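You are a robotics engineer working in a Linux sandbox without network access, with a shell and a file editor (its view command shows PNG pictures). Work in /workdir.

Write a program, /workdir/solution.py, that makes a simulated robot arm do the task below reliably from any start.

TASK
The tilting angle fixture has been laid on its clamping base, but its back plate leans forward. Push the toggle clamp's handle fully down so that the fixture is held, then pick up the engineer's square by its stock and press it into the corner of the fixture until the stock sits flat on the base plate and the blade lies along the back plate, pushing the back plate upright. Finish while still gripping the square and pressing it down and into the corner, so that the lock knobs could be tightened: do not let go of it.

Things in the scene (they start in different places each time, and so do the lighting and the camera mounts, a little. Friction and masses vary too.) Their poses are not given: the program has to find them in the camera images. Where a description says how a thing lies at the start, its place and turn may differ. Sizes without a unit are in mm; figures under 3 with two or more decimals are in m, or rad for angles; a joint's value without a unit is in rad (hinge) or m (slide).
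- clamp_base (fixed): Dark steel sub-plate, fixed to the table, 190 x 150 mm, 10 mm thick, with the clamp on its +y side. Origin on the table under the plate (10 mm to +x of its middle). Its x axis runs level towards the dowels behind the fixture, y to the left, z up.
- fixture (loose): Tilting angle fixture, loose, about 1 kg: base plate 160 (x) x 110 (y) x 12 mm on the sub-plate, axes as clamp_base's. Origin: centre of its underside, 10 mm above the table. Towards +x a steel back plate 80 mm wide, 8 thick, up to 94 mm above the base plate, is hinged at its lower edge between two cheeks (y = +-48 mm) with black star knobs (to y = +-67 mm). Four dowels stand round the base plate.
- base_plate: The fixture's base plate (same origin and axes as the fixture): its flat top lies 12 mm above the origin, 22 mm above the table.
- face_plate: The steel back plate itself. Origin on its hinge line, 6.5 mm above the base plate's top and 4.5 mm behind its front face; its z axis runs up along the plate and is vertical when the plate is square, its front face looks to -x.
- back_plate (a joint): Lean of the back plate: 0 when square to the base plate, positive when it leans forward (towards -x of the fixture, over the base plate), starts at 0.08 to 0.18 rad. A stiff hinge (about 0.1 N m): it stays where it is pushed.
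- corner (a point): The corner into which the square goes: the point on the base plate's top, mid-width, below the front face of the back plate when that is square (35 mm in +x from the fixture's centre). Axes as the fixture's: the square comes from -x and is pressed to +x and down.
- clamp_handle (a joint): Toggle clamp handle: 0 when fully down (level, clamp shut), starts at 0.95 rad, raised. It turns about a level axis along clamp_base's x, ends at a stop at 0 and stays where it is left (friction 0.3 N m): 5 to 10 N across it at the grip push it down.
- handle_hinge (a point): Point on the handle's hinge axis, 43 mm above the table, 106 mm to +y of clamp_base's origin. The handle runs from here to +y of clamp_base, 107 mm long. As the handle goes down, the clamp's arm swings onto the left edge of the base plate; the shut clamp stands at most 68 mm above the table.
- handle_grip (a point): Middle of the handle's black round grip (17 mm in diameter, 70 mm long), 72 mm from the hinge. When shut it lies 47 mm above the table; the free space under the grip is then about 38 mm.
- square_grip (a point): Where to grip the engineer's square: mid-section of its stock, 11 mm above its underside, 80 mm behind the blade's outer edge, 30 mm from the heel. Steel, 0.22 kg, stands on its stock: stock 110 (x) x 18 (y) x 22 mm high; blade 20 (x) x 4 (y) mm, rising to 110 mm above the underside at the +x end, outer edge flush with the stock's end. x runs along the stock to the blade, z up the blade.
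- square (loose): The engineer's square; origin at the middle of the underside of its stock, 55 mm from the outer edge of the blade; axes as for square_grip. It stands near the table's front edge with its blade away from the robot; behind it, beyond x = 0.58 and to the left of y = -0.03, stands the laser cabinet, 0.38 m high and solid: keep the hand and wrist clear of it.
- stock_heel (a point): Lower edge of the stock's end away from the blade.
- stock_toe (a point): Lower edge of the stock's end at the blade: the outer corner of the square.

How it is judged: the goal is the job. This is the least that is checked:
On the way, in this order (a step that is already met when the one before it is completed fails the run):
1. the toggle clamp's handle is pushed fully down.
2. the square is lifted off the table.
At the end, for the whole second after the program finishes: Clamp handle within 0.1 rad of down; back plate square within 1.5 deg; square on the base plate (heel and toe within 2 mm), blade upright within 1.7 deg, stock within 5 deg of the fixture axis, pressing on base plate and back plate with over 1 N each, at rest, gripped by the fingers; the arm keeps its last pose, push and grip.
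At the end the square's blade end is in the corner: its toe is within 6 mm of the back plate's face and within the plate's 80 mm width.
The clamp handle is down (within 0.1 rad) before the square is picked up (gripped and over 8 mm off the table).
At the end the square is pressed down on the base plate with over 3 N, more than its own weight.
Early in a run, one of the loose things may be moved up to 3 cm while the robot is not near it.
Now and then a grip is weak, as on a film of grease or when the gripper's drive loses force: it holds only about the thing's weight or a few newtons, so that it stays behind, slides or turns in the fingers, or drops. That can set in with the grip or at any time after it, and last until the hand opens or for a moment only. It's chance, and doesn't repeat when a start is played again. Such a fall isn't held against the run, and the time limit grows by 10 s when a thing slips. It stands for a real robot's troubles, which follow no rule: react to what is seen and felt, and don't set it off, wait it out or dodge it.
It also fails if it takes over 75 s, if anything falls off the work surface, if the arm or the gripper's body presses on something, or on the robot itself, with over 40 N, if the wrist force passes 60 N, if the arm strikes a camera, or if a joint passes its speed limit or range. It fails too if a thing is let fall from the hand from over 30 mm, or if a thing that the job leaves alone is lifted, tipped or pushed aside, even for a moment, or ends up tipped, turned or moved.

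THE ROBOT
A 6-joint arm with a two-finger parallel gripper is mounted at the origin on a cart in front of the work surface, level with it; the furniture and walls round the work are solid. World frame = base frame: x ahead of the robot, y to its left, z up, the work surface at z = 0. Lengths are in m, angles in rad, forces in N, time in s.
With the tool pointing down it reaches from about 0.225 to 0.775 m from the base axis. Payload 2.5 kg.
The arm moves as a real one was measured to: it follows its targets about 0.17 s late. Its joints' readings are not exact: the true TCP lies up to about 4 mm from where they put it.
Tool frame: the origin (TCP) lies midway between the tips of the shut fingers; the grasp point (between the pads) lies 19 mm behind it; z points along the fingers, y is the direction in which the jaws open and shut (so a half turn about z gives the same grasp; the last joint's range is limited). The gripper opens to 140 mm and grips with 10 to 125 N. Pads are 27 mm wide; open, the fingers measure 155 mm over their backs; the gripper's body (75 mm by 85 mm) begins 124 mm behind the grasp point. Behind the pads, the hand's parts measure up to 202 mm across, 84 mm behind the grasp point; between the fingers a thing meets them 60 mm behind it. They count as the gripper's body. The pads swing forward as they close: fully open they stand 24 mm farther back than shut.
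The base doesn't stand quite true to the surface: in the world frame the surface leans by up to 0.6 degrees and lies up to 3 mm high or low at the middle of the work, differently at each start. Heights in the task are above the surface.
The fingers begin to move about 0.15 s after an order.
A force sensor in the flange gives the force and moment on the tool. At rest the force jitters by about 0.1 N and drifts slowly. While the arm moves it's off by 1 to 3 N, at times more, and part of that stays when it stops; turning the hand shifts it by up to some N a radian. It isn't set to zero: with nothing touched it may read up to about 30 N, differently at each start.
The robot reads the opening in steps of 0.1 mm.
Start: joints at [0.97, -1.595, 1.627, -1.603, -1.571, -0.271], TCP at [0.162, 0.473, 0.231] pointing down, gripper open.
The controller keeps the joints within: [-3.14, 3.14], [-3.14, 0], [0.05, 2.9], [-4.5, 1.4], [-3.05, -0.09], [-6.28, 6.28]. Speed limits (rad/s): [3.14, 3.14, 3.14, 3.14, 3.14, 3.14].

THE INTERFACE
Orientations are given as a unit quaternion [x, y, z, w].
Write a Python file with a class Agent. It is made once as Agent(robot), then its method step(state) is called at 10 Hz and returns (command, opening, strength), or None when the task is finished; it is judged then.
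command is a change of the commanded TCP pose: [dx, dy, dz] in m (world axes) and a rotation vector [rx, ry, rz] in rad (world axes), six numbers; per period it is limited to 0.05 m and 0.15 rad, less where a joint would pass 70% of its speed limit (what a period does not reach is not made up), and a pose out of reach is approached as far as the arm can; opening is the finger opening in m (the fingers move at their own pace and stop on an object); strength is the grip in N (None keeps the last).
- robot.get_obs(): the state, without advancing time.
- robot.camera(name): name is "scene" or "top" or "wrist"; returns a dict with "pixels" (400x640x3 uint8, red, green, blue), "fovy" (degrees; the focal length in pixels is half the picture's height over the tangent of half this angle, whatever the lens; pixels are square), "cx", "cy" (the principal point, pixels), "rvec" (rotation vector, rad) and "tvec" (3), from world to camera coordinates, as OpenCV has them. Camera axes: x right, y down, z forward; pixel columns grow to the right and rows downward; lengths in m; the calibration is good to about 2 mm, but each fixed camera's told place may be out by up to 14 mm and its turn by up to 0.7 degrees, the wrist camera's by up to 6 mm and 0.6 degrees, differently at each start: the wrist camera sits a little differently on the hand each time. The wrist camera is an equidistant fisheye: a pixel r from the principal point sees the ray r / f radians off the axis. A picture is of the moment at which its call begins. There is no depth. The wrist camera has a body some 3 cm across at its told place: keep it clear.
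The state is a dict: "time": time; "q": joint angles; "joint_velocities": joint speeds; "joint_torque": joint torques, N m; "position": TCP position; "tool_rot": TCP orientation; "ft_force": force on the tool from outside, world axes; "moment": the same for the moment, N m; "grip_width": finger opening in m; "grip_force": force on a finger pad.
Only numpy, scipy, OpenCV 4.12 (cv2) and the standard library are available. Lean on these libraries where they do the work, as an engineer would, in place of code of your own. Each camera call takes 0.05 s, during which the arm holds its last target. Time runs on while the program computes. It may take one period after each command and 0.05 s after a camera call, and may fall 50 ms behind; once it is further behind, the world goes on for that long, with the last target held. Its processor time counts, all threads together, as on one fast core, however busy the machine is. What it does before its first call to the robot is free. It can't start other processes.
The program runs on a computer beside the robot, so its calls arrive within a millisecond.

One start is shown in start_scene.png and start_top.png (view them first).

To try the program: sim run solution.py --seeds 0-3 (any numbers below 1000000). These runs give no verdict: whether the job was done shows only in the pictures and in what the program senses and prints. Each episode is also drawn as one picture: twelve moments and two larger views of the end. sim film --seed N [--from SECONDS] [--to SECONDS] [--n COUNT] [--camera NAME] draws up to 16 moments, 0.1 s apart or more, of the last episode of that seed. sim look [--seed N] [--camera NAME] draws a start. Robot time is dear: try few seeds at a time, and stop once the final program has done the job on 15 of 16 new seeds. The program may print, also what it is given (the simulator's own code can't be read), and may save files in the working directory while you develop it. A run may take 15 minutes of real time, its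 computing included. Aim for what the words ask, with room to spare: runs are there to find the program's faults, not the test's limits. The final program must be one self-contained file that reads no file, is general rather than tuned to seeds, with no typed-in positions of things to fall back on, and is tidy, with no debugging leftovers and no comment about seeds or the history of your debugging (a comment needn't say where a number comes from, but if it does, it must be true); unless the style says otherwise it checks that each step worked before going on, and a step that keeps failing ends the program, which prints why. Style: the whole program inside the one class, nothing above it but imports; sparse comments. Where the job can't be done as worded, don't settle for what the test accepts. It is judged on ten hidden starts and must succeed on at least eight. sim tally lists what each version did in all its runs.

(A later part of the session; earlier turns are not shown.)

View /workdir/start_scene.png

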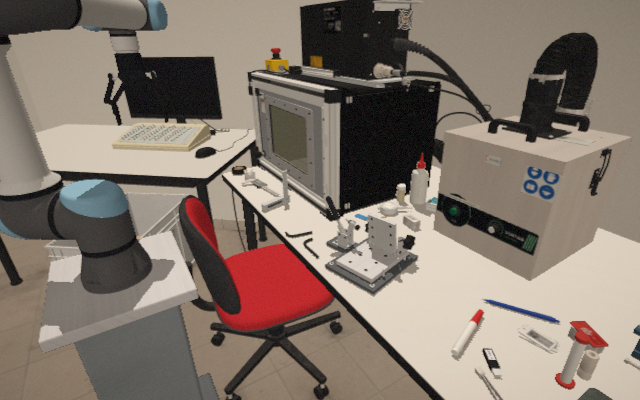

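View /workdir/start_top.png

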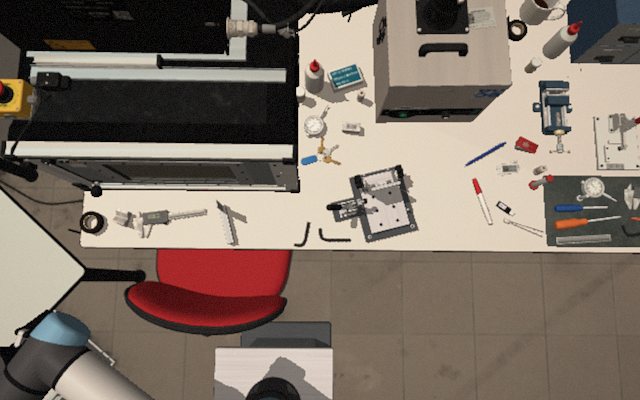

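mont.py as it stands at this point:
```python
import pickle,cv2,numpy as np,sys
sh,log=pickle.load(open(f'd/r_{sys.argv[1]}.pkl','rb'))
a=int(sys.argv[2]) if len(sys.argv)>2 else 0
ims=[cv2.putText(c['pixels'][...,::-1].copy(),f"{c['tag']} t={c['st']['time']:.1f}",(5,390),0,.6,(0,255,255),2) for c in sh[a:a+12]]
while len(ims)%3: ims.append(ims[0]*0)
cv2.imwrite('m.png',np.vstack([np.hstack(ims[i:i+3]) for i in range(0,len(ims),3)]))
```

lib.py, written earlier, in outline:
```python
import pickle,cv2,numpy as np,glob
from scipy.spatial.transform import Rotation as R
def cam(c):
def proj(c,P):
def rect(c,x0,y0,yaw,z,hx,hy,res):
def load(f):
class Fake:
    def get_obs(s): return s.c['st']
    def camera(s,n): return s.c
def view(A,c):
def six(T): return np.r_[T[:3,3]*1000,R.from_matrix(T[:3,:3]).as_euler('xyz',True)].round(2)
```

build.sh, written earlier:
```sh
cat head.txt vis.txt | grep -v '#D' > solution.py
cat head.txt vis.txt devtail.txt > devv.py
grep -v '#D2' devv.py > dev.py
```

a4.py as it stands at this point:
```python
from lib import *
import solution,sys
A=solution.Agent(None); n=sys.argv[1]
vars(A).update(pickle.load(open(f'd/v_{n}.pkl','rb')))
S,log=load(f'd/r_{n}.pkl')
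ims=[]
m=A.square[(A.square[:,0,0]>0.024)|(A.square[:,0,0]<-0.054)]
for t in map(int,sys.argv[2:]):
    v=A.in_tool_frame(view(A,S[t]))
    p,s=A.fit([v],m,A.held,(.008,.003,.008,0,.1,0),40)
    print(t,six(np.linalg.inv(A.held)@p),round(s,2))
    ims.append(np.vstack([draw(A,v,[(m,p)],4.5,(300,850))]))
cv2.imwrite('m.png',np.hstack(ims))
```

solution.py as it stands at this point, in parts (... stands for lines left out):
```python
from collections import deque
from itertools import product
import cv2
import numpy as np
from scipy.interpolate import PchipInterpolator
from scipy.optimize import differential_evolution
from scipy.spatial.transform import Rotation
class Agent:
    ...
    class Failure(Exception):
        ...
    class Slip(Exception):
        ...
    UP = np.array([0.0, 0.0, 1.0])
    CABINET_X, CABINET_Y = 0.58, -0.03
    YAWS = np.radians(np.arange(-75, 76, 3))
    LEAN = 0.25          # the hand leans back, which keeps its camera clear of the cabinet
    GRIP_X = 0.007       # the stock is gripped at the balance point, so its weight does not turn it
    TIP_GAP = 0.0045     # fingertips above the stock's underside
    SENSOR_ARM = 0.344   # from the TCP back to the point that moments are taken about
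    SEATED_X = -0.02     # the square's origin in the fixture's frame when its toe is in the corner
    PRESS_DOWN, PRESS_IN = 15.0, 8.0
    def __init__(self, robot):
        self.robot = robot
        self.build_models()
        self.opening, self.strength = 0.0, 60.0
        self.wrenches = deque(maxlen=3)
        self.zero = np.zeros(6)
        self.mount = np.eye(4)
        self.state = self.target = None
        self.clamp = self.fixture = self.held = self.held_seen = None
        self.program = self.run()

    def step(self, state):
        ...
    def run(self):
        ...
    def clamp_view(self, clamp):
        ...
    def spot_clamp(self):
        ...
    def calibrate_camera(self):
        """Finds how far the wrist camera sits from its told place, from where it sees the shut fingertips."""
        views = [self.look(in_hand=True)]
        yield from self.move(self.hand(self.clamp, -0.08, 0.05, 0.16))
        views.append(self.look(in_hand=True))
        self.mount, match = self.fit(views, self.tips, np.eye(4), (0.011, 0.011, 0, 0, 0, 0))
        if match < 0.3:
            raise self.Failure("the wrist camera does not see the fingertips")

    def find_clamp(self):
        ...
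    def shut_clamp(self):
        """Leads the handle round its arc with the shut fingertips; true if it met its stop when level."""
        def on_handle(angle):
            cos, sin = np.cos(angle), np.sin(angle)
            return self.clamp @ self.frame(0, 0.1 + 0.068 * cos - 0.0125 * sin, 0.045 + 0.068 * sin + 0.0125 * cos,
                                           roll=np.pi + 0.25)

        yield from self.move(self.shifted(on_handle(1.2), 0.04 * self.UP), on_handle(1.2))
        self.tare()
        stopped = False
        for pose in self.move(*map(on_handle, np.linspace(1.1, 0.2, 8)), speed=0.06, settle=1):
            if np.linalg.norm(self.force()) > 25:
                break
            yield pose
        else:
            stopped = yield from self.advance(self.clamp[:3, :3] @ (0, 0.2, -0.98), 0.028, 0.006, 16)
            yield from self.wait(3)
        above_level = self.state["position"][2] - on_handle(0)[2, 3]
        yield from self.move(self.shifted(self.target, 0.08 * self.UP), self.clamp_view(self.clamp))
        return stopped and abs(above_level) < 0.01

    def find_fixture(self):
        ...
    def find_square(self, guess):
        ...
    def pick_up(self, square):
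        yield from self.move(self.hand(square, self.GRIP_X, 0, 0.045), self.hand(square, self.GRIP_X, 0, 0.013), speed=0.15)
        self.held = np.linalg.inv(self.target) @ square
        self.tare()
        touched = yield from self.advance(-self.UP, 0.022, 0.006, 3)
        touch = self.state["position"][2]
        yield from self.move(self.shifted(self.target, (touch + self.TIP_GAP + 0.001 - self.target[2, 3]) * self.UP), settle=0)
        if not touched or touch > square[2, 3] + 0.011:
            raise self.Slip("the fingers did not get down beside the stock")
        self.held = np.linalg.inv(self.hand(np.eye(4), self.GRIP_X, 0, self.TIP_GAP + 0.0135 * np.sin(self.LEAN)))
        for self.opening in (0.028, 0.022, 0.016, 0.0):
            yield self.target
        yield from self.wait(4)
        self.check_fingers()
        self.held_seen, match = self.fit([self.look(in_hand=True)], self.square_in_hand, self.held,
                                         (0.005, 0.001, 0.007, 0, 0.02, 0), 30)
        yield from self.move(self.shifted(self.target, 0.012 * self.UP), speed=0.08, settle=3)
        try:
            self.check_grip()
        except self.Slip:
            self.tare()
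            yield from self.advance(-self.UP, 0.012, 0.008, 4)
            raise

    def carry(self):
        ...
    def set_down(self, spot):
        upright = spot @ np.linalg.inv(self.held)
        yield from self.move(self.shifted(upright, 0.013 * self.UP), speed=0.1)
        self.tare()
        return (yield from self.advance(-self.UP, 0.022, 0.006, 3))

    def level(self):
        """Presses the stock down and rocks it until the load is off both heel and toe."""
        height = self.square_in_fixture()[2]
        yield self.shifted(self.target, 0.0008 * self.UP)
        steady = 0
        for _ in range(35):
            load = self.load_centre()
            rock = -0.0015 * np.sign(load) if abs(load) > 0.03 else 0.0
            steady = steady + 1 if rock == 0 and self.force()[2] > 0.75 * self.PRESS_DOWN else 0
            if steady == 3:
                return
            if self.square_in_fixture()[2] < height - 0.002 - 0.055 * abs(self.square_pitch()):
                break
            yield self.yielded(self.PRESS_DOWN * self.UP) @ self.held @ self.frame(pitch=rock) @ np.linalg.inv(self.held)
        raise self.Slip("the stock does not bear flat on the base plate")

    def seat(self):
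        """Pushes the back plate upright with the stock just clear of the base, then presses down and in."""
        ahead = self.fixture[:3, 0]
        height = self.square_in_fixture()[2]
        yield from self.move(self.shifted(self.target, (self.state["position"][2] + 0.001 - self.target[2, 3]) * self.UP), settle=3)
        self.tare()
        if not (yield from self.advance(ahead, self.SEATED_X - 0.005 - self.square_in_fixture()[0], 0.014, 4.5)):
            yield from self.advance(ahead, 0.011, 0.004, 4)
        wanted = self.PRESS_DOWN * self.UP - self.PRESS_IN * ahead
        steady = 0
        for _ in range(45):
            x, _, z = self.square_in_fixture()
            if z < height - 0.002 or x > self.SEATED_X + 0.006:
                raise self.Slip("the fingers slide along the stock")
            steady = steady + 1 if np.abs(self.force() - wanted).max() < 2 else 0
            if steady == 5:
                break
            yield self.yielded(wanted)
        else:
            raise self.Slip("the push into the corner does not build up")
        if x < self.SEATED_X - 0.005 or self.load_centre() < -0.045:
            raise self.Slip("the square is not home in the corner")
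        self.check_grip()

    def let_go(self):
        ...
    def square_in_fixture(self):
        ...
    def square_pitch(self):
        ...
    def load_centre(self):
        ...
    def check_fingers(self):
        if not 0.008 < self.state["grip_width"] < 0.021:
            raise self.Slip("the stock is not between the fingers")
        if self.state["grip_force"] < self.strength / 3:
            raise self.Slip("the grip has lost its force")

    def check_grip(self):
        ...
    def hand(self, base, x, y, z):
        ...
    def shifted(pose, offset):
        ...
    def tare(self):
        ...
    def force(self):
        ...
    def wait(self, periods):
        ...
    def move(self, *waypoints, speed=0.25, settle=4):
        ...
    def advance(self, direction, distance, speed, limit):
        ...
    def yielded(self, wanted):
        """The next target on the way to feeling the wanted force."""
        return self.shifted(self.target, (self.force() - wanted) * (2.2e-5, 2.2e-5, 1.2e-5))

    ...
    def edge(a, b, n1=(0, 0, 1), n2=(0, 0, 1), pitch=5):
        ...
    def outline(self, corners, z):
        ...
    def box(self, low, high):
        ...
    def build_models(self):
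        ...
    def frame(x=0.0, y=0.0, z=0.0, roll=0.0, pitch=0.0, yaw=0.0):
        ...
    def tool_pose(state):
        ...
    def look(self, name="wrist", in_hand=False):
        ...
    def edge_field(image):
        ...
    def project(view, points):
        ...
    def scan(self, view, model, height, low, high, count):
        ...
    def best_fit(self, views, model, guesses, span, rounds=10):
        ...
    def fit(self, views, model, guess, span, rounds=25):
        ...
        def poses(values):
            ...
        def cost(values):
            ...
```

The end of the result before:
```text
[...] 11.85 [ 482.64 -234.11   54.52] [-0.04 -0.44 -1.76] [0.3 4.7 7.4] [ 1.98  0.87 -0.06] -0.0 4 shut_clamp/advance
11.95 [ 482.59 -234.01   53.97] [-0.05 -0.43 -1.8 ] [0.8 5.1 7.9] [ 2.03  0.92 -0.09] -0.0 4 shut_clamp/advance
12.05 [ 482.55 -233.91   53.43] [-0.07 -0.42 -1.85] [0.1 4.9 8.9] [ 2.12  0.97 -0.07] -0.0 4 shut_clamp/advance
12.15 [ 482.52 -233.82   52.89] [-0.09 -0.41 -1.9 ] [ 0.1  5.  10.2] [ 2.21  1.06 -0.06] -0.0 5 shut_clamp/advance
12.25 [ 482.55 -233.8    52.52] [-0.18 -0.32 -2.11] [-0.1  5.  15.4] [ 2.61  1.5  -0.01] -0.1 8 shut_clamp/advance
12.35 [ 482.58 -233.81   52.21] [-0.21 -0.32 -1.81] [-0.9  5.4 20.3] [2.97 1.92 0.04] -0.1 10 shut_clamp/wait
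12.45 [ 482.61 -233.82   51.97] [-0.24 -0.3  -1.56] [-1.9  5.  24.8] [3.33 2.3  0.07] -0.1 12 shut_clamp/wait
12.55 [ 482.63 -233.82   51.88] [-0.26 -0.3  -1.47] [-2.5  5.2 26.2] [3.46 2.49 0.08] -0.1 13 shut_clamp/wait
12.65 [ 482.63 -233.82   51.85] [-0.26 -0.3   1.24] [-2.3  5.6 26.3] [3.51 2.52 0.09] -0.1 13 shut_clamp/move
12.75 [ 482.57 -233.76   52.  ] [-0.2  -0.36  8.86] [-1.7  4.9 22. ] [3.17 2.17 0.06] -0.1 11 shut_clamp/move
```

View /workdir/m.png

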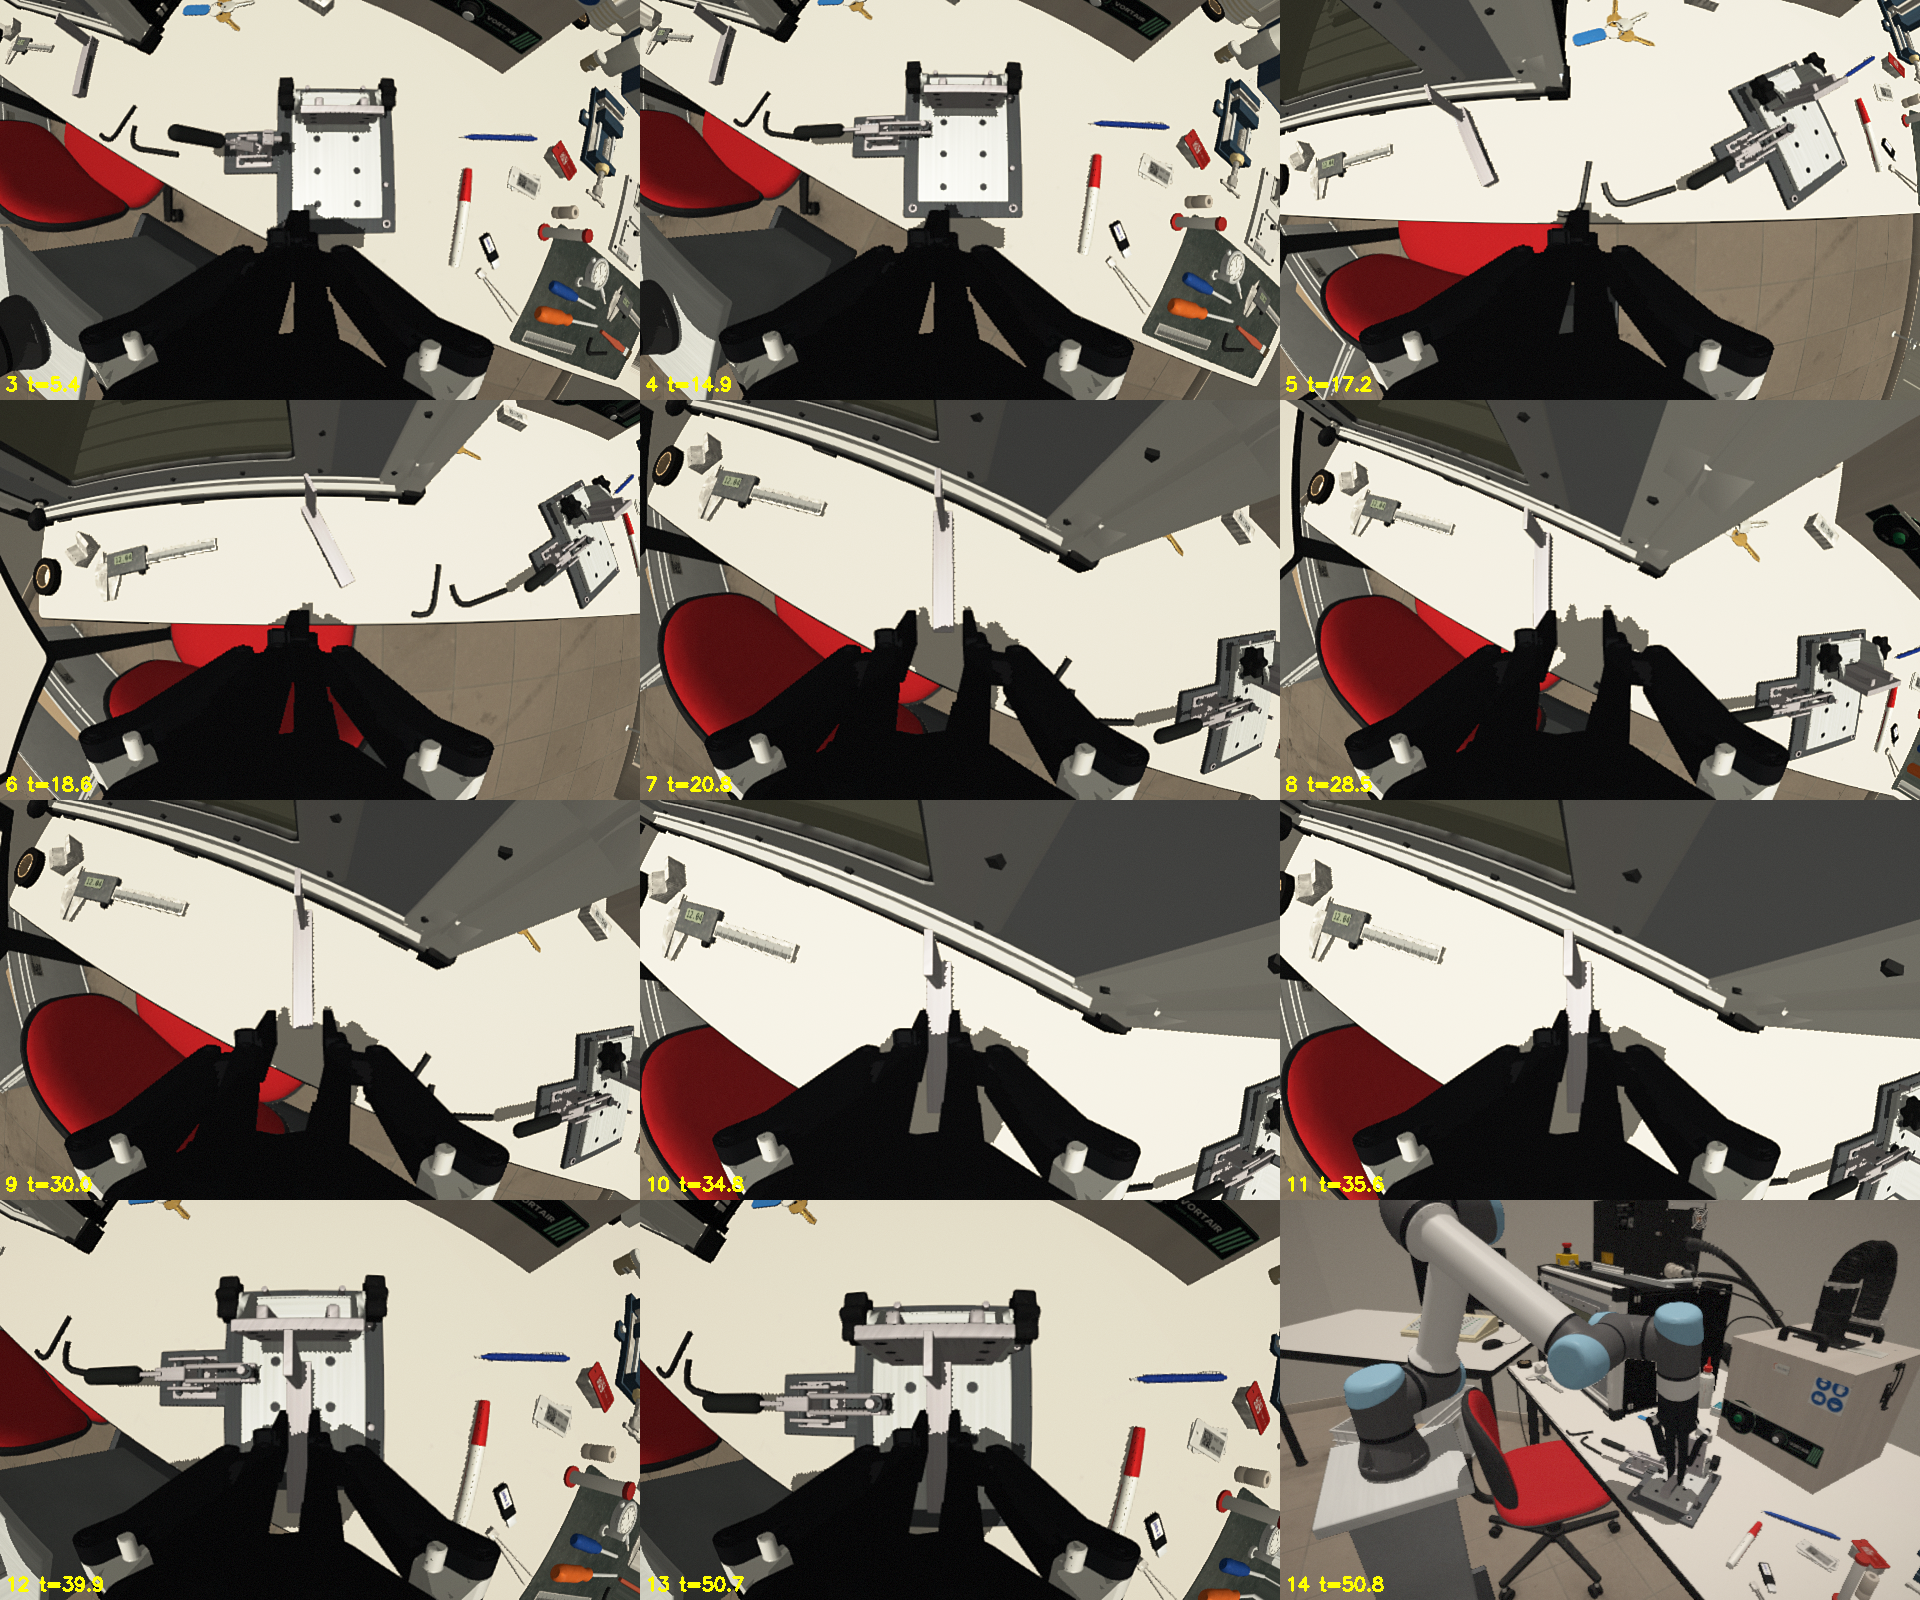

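```bash
cd /workdir; python3 - <<'E'
s=open('head.txt').read()
def rep(a,b):
    global s
    assert s.count(a)==1,(s.count(a),a); s=s.replace(a,b)
rep("0.045 + 0.068 * sin","0.0435 + 0.068 * sin")
rep("np.linspace(1.1, 0.2, 8)","np.linspace(1.1, 0.22, 8)")
rep('''        return stopped and abs(above_level) < 0.01
''','''        if not stopped or abs(above_level) > 0.011:
            return False
        # The stop's height is known, so what is left over is the camera's error along its line of sight.
        self.mount[:3, 3] += above_level * self.sight_line
        self.clamp[2, 3] += above_level
        return True
''')
rep('''        self.mount, match = self.fit(views, self.tips''','''        eye = np.linalg.inv(views[0]["extrinsic"])[:3, 3]
        self.sight_line = (eye - (0.0135, 0, 0)) / eye[2]
        self.mount, match = self.fit(views, self.tips''')
rep("self.state = self.target = None","self.state = self.target = self.sight_line = None")
rep("self.GRIP_X, 0, 0.013), speed","self.GRIP_X, 0, 0.011), speed")
rep("self.advance(-self.UP, 0.022, 0.006, 3)\n        touch","self.advance(-self.UP, 0.02, 0.005, 3)\n        touch")
rep("square[2, 3] + 0.011","square[2, 3] + 0.009")
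rep("upright, 0.013 *","upright, 0.011 *")
rep("self.strength / 3","0.7 * self.strength")
rep("(2.2e-5, 2.2e-5, 1.2e-5)","(2.5e-5, 2.5e-5, 2e-5)")
rep("self.target, 0.0008 * self.UP","self.target, 0.0006 * self.UP")
rep("steady + 1 if np.abs(self.force() - wanted).max() < 2 else 0","steady + 1 if np.abs(self.force() - wanted).max() < 2 and self.load_centre() < 0.045 else 0")
open('head.txt','w').write(s)
E
cat > audit.txt <<'E'


_B2=Agent
class Agent(_B2):
    def run(s):
        yield from super().run()
        for _ in range(10): yield s.target
        s.note('after 1 s',s.force(),s.load_centre())
        sq=yield from s.let_go()
        vs=[]
        for x,y,yaw in ((-.05,-.13,0),(-.03,.10,0),(-.06,0,0)):
            yield from s.move(s.hand(s.fixture,x,y,.135)); vs.append(s.look())
        top=s.outline([(45,55),(-80,55),(-80,-55),(45,-55)],12)
        fx,m=s.fit(vs,s.base_plate,s.fixture,(.004,.004,.005,.02,.02,.02),80)
        hinge=fx@s.frame(.0395,0,.0185)
        pl=s.box((-4.5,-40,0),(3.5,40,87.5)); pl=pl[pl[:,0,2]>.03]
        p,m2=s.fit(vs,pl,hinge,(0,0.002,0.002,0,.1,0),40)
        q,m3=s.fit(vs,s.square,fx@s.frame(-.02,0,.012),(.005,.004,0.002,0,.04,.06),60)
        grip=np.concatenate([s.edge((x,45,4),(x,100,4),pitch=2) for x in (-8.5,8.5)]+[s.edge((-3,107,4),(3,107,4),pitch=.3)])
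        h,m4=s.fit(vs,grip,s.clamp@s.frame(0,.106,.043),(.002,0.001,0,.3,0,0),40)
        I=np.linalg.inv
        s.note('AUDIT fixture',s.six(I(s.fixture)@fx),'plate',s.six(I(hinge)@p),m2,'square',s.six(I(fx)@q),m3,'handle',s.six(I(s.clamp)@h),m4)
E
sh build.sh; cat dev.py audit.txt > aud.py; sim run aud.py --seeds 5-8
```

```text
seed 5: ran (46.6 s, 0.6 s of it while the program computed)
  peaks (forces smoothed over 0.04 s; joint_speed as a share of its limit): {'wrist_N': 22.93, 'joint_speed': 0.39}
  printed:
    4.8 mount [0.0049 0.002  0.    ] 0.7207
    4.8 clamp [ 575.5 -327.7   -8.6    0.     0.    -0.6] 0.6961
    10.6 handle True 0.0068 [-6.0807 -4.5903 21.6231]
    12.8 fixture [ 570.4 -329.1    9.9    0.     0.    -0.8] 0.8506 [-5.1 -1.4 11.7  0.   0.  -0.2]
    15.9 survey [464.8  40.2   6.8   0.    0.   14.1] 0.4221
    17.8 square [464.7  40.1   6.2   0.    0.   14.2] 0.4479
    22.5 touch True -0.003
    23.6 grip 0.0145 60.9255 [ 0.3 -0.9  3.3  0.  -0.4 -0. ] 0.5947
    24.4 check [ 0.1  0.3 -0.   0.  -0.   0. ] 0.5838 0.5747 0.0145 60.3886
    28.0 check [-0.4  0.1  2.1 -0.   0.  -0. ] 0.5179 0.5167 0.0145 60.3676
    31.1 down True -0.0012
    31.9 level 7 -0.0071 -0.0001 [-46.2   0.2   9.6   0.    0.   -0. ]
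    37.4 seated [-8.6224  1.161  13.7697] 0.0079 0.0004 0.0001
    37.4 check [-0.4  0.1 -2.4 -0.   0.5  0. ] 0.5622 0.5568 0.0145 61.8651
    Done: the clamp is shut and the square is pressed into the corner.
    38.5 after 1 s [-8.5914  0.3479 13.8396] 0.0095
    45.1 AUDIT fixture [ 1.2  0.6  1.   1.1 -0.3 -0.3] plate [ 0.  -0.1  1.7  0.  -0.2  0. ] 0.3616 square [-19.3   1.2  12.1   0.   -0.5  -0.4] 0.4541 handle [  0.9 105.   43.    5.    0.    0. ] 0.6734
    dump 30001
seed 6: ran (48.27 s, 0.57 s of it while the program computed)
  peaks (forces smoothed over 0.04 s; joint_speed as a share of its limit): {'wrist_N': 26.31, 'joint_speed': 0.36}
  printed:
    5.2 mount [-0.0019  0.0018  0.    ] 0.7266
    5.2 clamp [ 567.7 -388.2    3.3    0.     0.    -2.3] 0.6981
    12.2 handle True -0.0019 [-6.7145  5.4541 25.464 ]
    14.4 fixture [ 563.4 -387.9   12.9    0.     0.    -2.4] 0.8624 [-4.2  0.1 11.5  0.   0.  -0.1]
    17.9 survey [522.4  38.4   3.4   0.    0.   -6. ] 0.4356
    19.8 square [521.   36.8   7.5   0.    0.   -6.2] 0.4303
    24.2 touch True -0.002
    25.3 grip 0.0145 60.805 [ 1.4 -0.3  1.6  0.   0.6  0. ] 0.5797
    26.2 check [ 0.   0.1 -0.  -0.  -0.   0. ] 0.5498 0.5475 0.0145 60.3051
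    30.0 check [-0.7  0.2 -2.4  0.   0.4  0. ] 0.4871 0.4726 0.0145 60.2966
    32.9 down True 0.0007
    33.7 level 7 0.008 -0.0001 [-46.2   0.2  11.4  -0.   -0.3  -0. ]
    39.1 seated [-8.6032  1.3444 13.5356] 0.0322 -0.0006 -0.0001
    39.1 check [-0.5  0.2 -1.5  0.   0.4  0. ] 0.5211 0.5081 0.0145 61.8564
    Done: the clamp is shut and the square is pressed into the corner.
    40.1 after 1 s [-8.3603  0.767  13.8694] 0.034
    46.7 AUDIT fixture [ 0.5  0.1  0.8  1.  -0.1  0.2] plate [-0.   0.3  0.4  0.   0.5  0. ] 0.4239 square [-20.3   2.4  12.4   0.    0.5   0.1] 0.4598 handle [  1.1 105.   43.    4.8   0.    0. ] 0.8259
    dump 34174
seed 7: stopped at 85.00 s: out of time (85.0 s, 0.56 s of it while the program computed)
  peaks (forces smoothed over 0.04 s; joint_speed as a share of its limit): {'wrist_N': 28.42, 'joint_speed': 0.39}
  printed:
    5.0 mount [-0.0012 -0.001   0.    ] 0.5357
    5.0 clamp [ 594.1 -297.3   -0.3    0.     0.    24.4] 0.7051
    11.7 handle True 0.0003 [-4.004   2.6917 27.209 ]
    13.9 fixture [ 589.7 -299.5    9.4    0.     0.    24.5] 0.8561 [-4.9 -0.2  9.4  0.   0.   0.1]
    17.2 survey [474.5  80.6   5.9   0.    0.   26.9] 0.5241
    19.5 square [473.8  79.9   5.7   0.    0.   26.9] 0.509
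    23.5 touch True -0.0001
    Gripping anew: the grip has lost its force
    27.3 near [475.7  81.9  -0.7   0.    0.   26.8] 0.5382
    28.8 square [475.8  82.1  -0.5   0.    0.   26.7] 0.523
    31.6 touch True 0.006
    32.7 grip 0.0145 60.9569 [-0.5  0.8 -1.1  0.  -0.3  0. ] 0.422
    33.6 check [-1.9 -0.8 -6.9 -0.  -0.2  0. ] 0.385 0.3814 0.0169 12.951
    Gripping anew: the grip has lost its force
    37.8 near [474.2  82.9  -0.3   0.    0.   26.8] 0.5017
    39.3 square [472.8  80.5   5.6   0.    0.   26.8] 0.5084
    43.3 touch True -0.0001
    44.4 grip 0.0145 60.9647 [ 1.6  0.7 -0.3  0.  -0.3  0. ] 0.4506
    45.2 check [ 0.  0.  0. -0.  0. -0.] 0.4415 0.4422 0.0145 60.4672
    49.0 check [-0.3 -0.4  1.7 -0.   0.  -0. ] 0.3454 0.3358 0.0145 60.4521
    51.6 down True 0.0019
    52.4 level 7 0.0145 -0.0001 [-46.2   0.3  12.8   0.    0.    0. ]
    57.7 seated [-8.0028 -2.5164 13.7397] 0.0193 -0.0003 0.0003
    57.7 check [-1.1  0.6 -0.4 -0.   2.3 -0. ] 0.3793 0.3627 0.0145 61.922
    Gripping anew: the square has moved in the fingers
    60.6 near [ 570.3 -308.3   27.2    0.     0.    24.3] 0.4777
    62.0 square [ 569.1 -309.4   29.7    0.     0.    24.6] 0.4826
    66.9 touch True -0.0041
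    68.0 grip 0.0145 60.8562 [ 3.4  0.9  0.4  0.  -0.2  0. ] 0.3844
    68.8 check [-0.4  0.2 -1.1 -0.   0.3 -0. ] 0.4718 0.4604 0.0145 60.3699
    69.6 check [ 0.4  0.1 -1.3  0.  -0.1 -0. ] 0.3978 0.3969 0.0145 60.3665
    72.2 down True 0.0019
    73.0 level 7 0.0141 -0.0001 [-46.2   0.2  12.7   0.    0.    0. ]
    77.9 seated [-8.6334 -3.1062 14.016 ] 0.0059 -0.0026 0.0003
    77.9 check [ 0.  -0.1  0.  -0.  -0.   0. ] 0.3728 0.3751 0.0145 61.8167
    Done: the clamp is shut and the square is pressed into the corner.
    79.0 after 1 s [-8.0077 -2.8707 14.1439] -0.0001
seed 8: ran (50.8 s, 0.55 s of it while the program computed)
  peaks (forces smoothed over 0.04 s; joint_speed as a share of its limit): {'wrist_N': 27.33, 'joint_speed': 0.37}
  printed:
    5.0 mount [-0.0019 -0.0012  0.    ] 0.6578
    5.0 clamp [ 566.4 -301.4   -1.1    0.     0.    13.8] 0.7322
    11.8 handle True 0.0001 [-8.0003  4.6214 25.1538]
    14.0 fixture [ 562.3 -302.7    9.6    0.     0.    13.7] 0.8741 [-4.3 -0.3 10.7  0.   0.  -0.1]
    17.1 survey [ 470.4 -316.3    7.7    0.     0.   -76.1] 0.3111
    20.8 square [ 469.9 -313.4   11.3    0.     0.   -76.3] 0.3338
    22.4 touch True 0.0128
    Gripping anew: the fingers did not get down beside the stock
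    25.5 near [ 471.5 -332.    24.     0.     0.   -76.3] 0.3718
    27.0 square [ 473.9 -332.9   18.     0.     0.   -76.3] 0.3347
    29.6 touch True 0.0069
    Gripping anew: the stock is not between the fingers
    33.5 near [ 471.2 -332.9   29.8    0.     0.   -75.9] 0.351
    35.0 square [ 473.1 -331.1   23.8    0.     0.   -76.8] 0.299
    38.9 touch True 0.001
    Gripping anew: the stock is not between the fingers
    42.8 near [ 471.6 -329.9   22.     0.     0.   -76.2] 0.3724
    44.3 square [ 474.3 -333.6   16.     0.     0.   -76.8] 0.3438
    46.5 touch True 0.0089
    Gripping anew: the stock is not between the fingers
    Giving up: the square keeps slipping in the fingers
    dump 20737
seed 5 drawn, picture: /workdir/pics/film_11_5.png
seed 6 drawn, picture: /workdir/pics/film_11_6.png
seed 7 drawn, picture: /workdir/pics/film_11_7.png
seed 8 drawn, picture: /workdir/pics/film_11_8.png
4 run
```

```bash
cd /workdir; python3 mont.py 20737 0; cat > a5.py <<'E'
from lib import *
import solution,sys
ims=[]
for n in ('30001','34174'):
    A=solution.Agent(None)
    vars(A).update(pickle.load(open(f'd/v_{n}.pkl','rb')))
    S,log=load(f'd/r_{n}.pkl'); k=len(S)
    vs=[view(A,S[t]) for t in (k-4,k-3,k-2,5)]
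    grip=np.concatenate([A.edge((x,45,4),(x,100,4),pitch=2) for x in (-8.5,8.5)]+[A.edge((-3,107,4),(3,107,4),pitch=.3),A.edge((-3,37,4),(3,37,4),pitch=.3)])
    ims.append(np.hstack([draw(A,v,[(grip,A.clamp@A.frame(0,.106,.043))],4,(450,300)) for v in vs]))
cv2.imwrite('m2.png',np.vstack(ims))
E
python3 a5.py
```

View /workdir/m.png

View /workdir/m2.png

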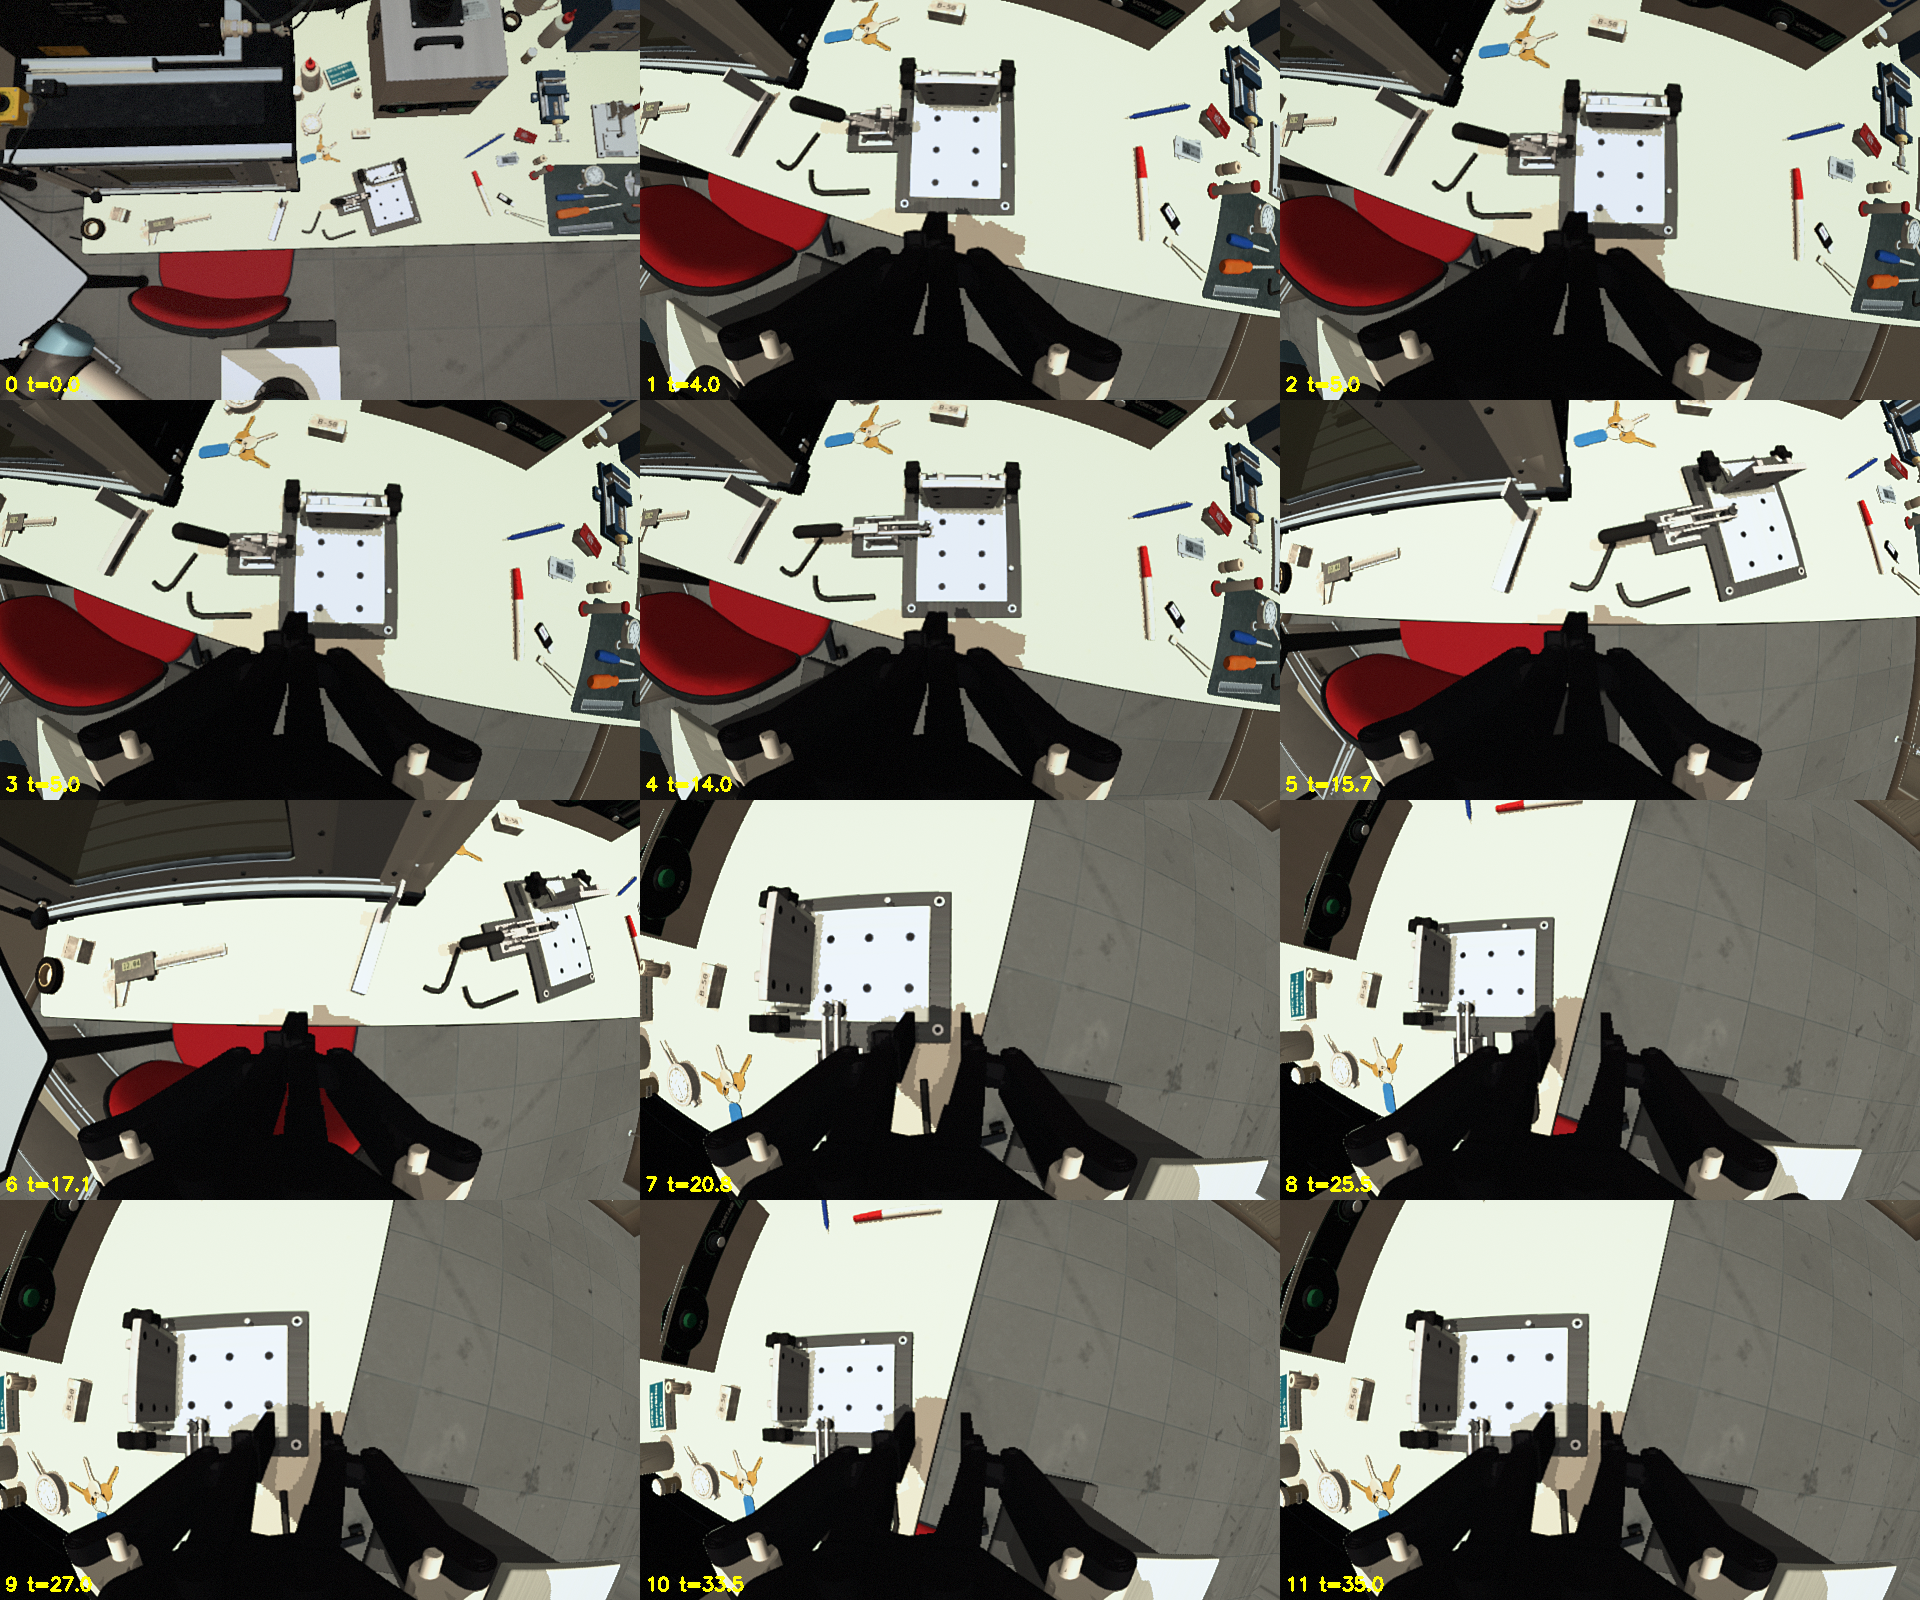

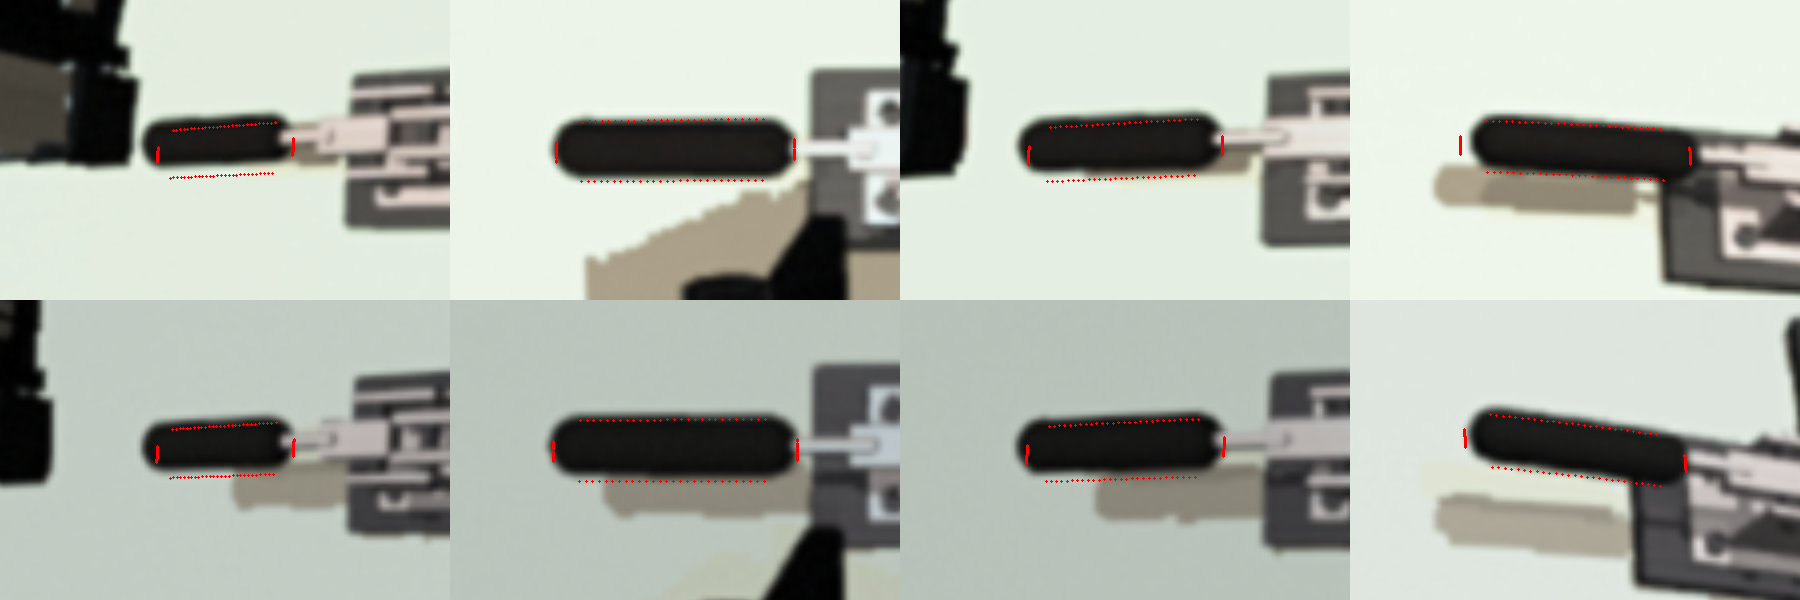

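```bash
cd /workdir; cat > a6.py <<'E'
from lib import *
import solution,sys,time
for n in sys.argv[1:]:
    A=solution.Agent(None)
    vars(A).update(pickle.load(open(f'd/v_{n}.pkl','rb')))
    S,log=load(f'd/r_{n}.pkl'); print(n)
    vs=[view(A,S[t]) for t in (5,6)]
    blade=A.square[A.square[:,0,2]>.0225]; stock=A.square[A.square[:,0,2]<.0225]
    for v in vs:
      for g in A.scan(v,A.stock_top,A.clamp[2,3]+.024,(.4,-.45),(.62,.35),14):
        p,m=A.fit(vs,A.square,g,(.012,.005,.003,0,0,.06),10)
        e=(1e-6,0,0,0,0,0)
        print(six(g)[[0,1,5]],six(p)[[0,1,2,5]],round(m,2),round(A.fit(vs,stock,p,e,0)[1],2),round(A.fit(vs,blade,p,e,0)[1],2))
      print()
E
python3 a6.py 20737 34174
```

```text
20737
[ 472. -321.  -75.] [ 470.32 -316.23    3.68  -76.14] 0.29 0.52 -0.04
[ 469. -309.  -75.] [ 470.32 -317.03    3.65  -75.8 ] 0.29 0.52 -0.04
[ 475. -333.  -75.] [ 471.53 -322.08    2.03  -76.27] 0.28 0.5 -0.04
[ 466. -297.  -75.] [ 468.41 -308.78    3.44  -76.25] 0.28 0.49 -0.05
[ 478. -345.  -75.] [ 474.26 -333.59    2.89  -76.17] 0.26 0.47 -0.02
[ 463. -285.  -75.] [ 464.83 -294.58    3.9   -76.72] 0.24 0.42 -0.03
[ 481. -357.  -75.] [ 477.25 -345.92    3.12  -76.34] 0.22 0.41 -0.02
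[ 460. -273.  -75.] [ 462.21 -284.16    3.78  -76.57] 0.22 0.38 -0.03
[ 547. -351.   12.] [ 545.43 -352.43   -1.4    13.54] 0.2 0.3 0.03
[ 535. -153.  -75.] [ 532.38 -162.34   -1.19  -74.23] 0.22 0.29 0.1
[508.   9. -18.] [509.12   8.55  -0.07 -18.73] 0.45 0.47 0.41
[ 490. -318.  -75.] [ 489.57 -318.98   -0.8   -75.96] 0.08 0.2 -0.07
[ 565. -375.   15.] [ 555.28 -372.45   -2.     15.15] 0.11 0.17 0.05
[ 541. -228.  -66.] [ 541.71 -218.88    3.43  -62.59] 0.18 0.2 0.12

[ 469. -315.  -75.] [ 470.37 -316.74    3.69  -76.06] 0.29 0.53 -0.04
[ 472. -327.  -75.] [ 470.42 -316.82    3.43  -76.36] 0.29 0.52 -0.04
[ 466. -303.  -75.] [ 469.15 -312.08    3.88  -76.17] 0.28 0.51 -0.05
[ 463. -288.  -75.] [ 465.95 -299.27    3.72  -76.13] 0.25 0.45 -0.05
[ 475. -339.  -75.] [ 473.1  -327.93    3.89  -76.49] 0.28 0.5 -0.03
[ 478. -351.  -75.] [ 475.97 -339.86    1.31  -76.2 ] 0.24 0.43 -0.02
[ 460. -276.  -75.] [ 462.1  -284.16    3.36  -76.13] 0.22 0.38 -0.03
[ 526. -144.  -72.] [ 529.41 -154.8     2.64  -73.99] 0.21 0.29 0.07
[508.  12. -18.] [508.69   8.67  -0.1  -18.74] 0.45 0.47 0.4
[ 580. -297.  -75.] [ 583.34 -296.72   -1.88  -71.58] 0.17 0.16 0.17
[ 520. -129.  -72.] [ 522.91 -131.65   -0.35  -74.42] 0.19 0.19 0.17
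[ 601. -297.  -75.] [ 605.92 -302.42   -1.47  -77.97] 0.19 0.27 0.07
[ 532. -165.  -75.] [ 533.47 -169.17    3.1   -74.5 ] 0.26 0.33 0.13
[586.  42.  75.] [590.96  47.35  -1.91  73.08] 0.15 0.22 0.02

34174
[523.  39.  -6.] [522.21  38.48   3.06  -5.95] 0.43 0.51 0.27
[ 535. -429.   -3.] [ 537.72 -427.43    5.39   -2.49] 0.16 0.27 0.0
[511.  39.  -6.] [522.31  38.25   3.57  -6.22] 0.44 0.49 0.32
[538.  36.  -6.] [526.21  38.46   1.2   -6.24] 0.34 0.43 0.16
[589. 270.  75.] [585.1  267.11   2.58  78.24] 0.16 0.24 0.07
[589. 282.  75.] [593.48 285.41   2.06  78.34] 0.16 0.28 0.03
[589. 192. -75.] [594.02 192.13   5.24 -78.3 ] 0.12 0.24 -0.06
[520.  21.  -6.] [516.73  19.02   6.07  -5.57] 0.11 0.21 -0.08
[589. 180. -75.] [594.62 175.19   3.92 -78.03] 0.12 0.22 -0.04
[499.  42.  -6.] [503.72  40.43   2.98  -4.78] 0.33 0.4 0.18
[ 547. -429.   -3.] [ 537.72 -426.3     6.27   -2.42] 0.16 0.27 0.0
[586. 258.  75.] [585.98 268.62   1.33  78.17] 0.15 0.24 0.06
[592. 132. -75.] [595.82 134.33   6.38 -72.3 ] 0.21 0.23 0.15
[589. 294.  75.] [587.12 285.58   1.14  78.32] 0.15 0.24 0.06

[517.  42.  -3.] [522.43  38.55   3.63  -6.1 ] 0.43 0.5 0.29
[586. 276.  75.] [585.56 267.25   1.55  78.3 ] 0.16 0.24 0.07
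[586. 201. -75.] [593.13 193.61   5.6  -78.16] 0.12 0.23 -0.06
[586.  96.  75.] [586.92  86.43   1.27  78.35] 0.16 0.28 -0.06
[583.  81.  75.] [587.19  86.91   0.78  77.97] 0.15 0.28 -0.06
[589. 288.  75.] [593.17 284.88   2.02  78.43] 0.16 0.27 0.04
[400. 279. -75.] [402.57 275.4    6.34 -74.07] 0.17 0.12 0.25
[589. 186. -75.] [595.52 179.66   6.25 -71.9 ] 0.12 0.2 -0.01
[598.  84.  75.] [597.2   92.16   0.82  71.8 ] 0.14 0.23 -0.05
[586. 300.  75.] [586.47 287.86   3.72  78.13] 0.15 0.23 0.07
[610. -69. -36.] [618.47 -75.52   6.1  -37.05] 0.06 0.09 -0.0
[529.  42.  -3.] [522.31  38.2    3.49  -5.68] 0.42 0.5 0.29
[586. 174. -75.] [591.15 173.76   5.7  -75.53] 0.14 0.23 -0.03
[580. 222. -75.] [584.68 211.45   0.64 -78.35] 0.12 0.2 -0.02
```

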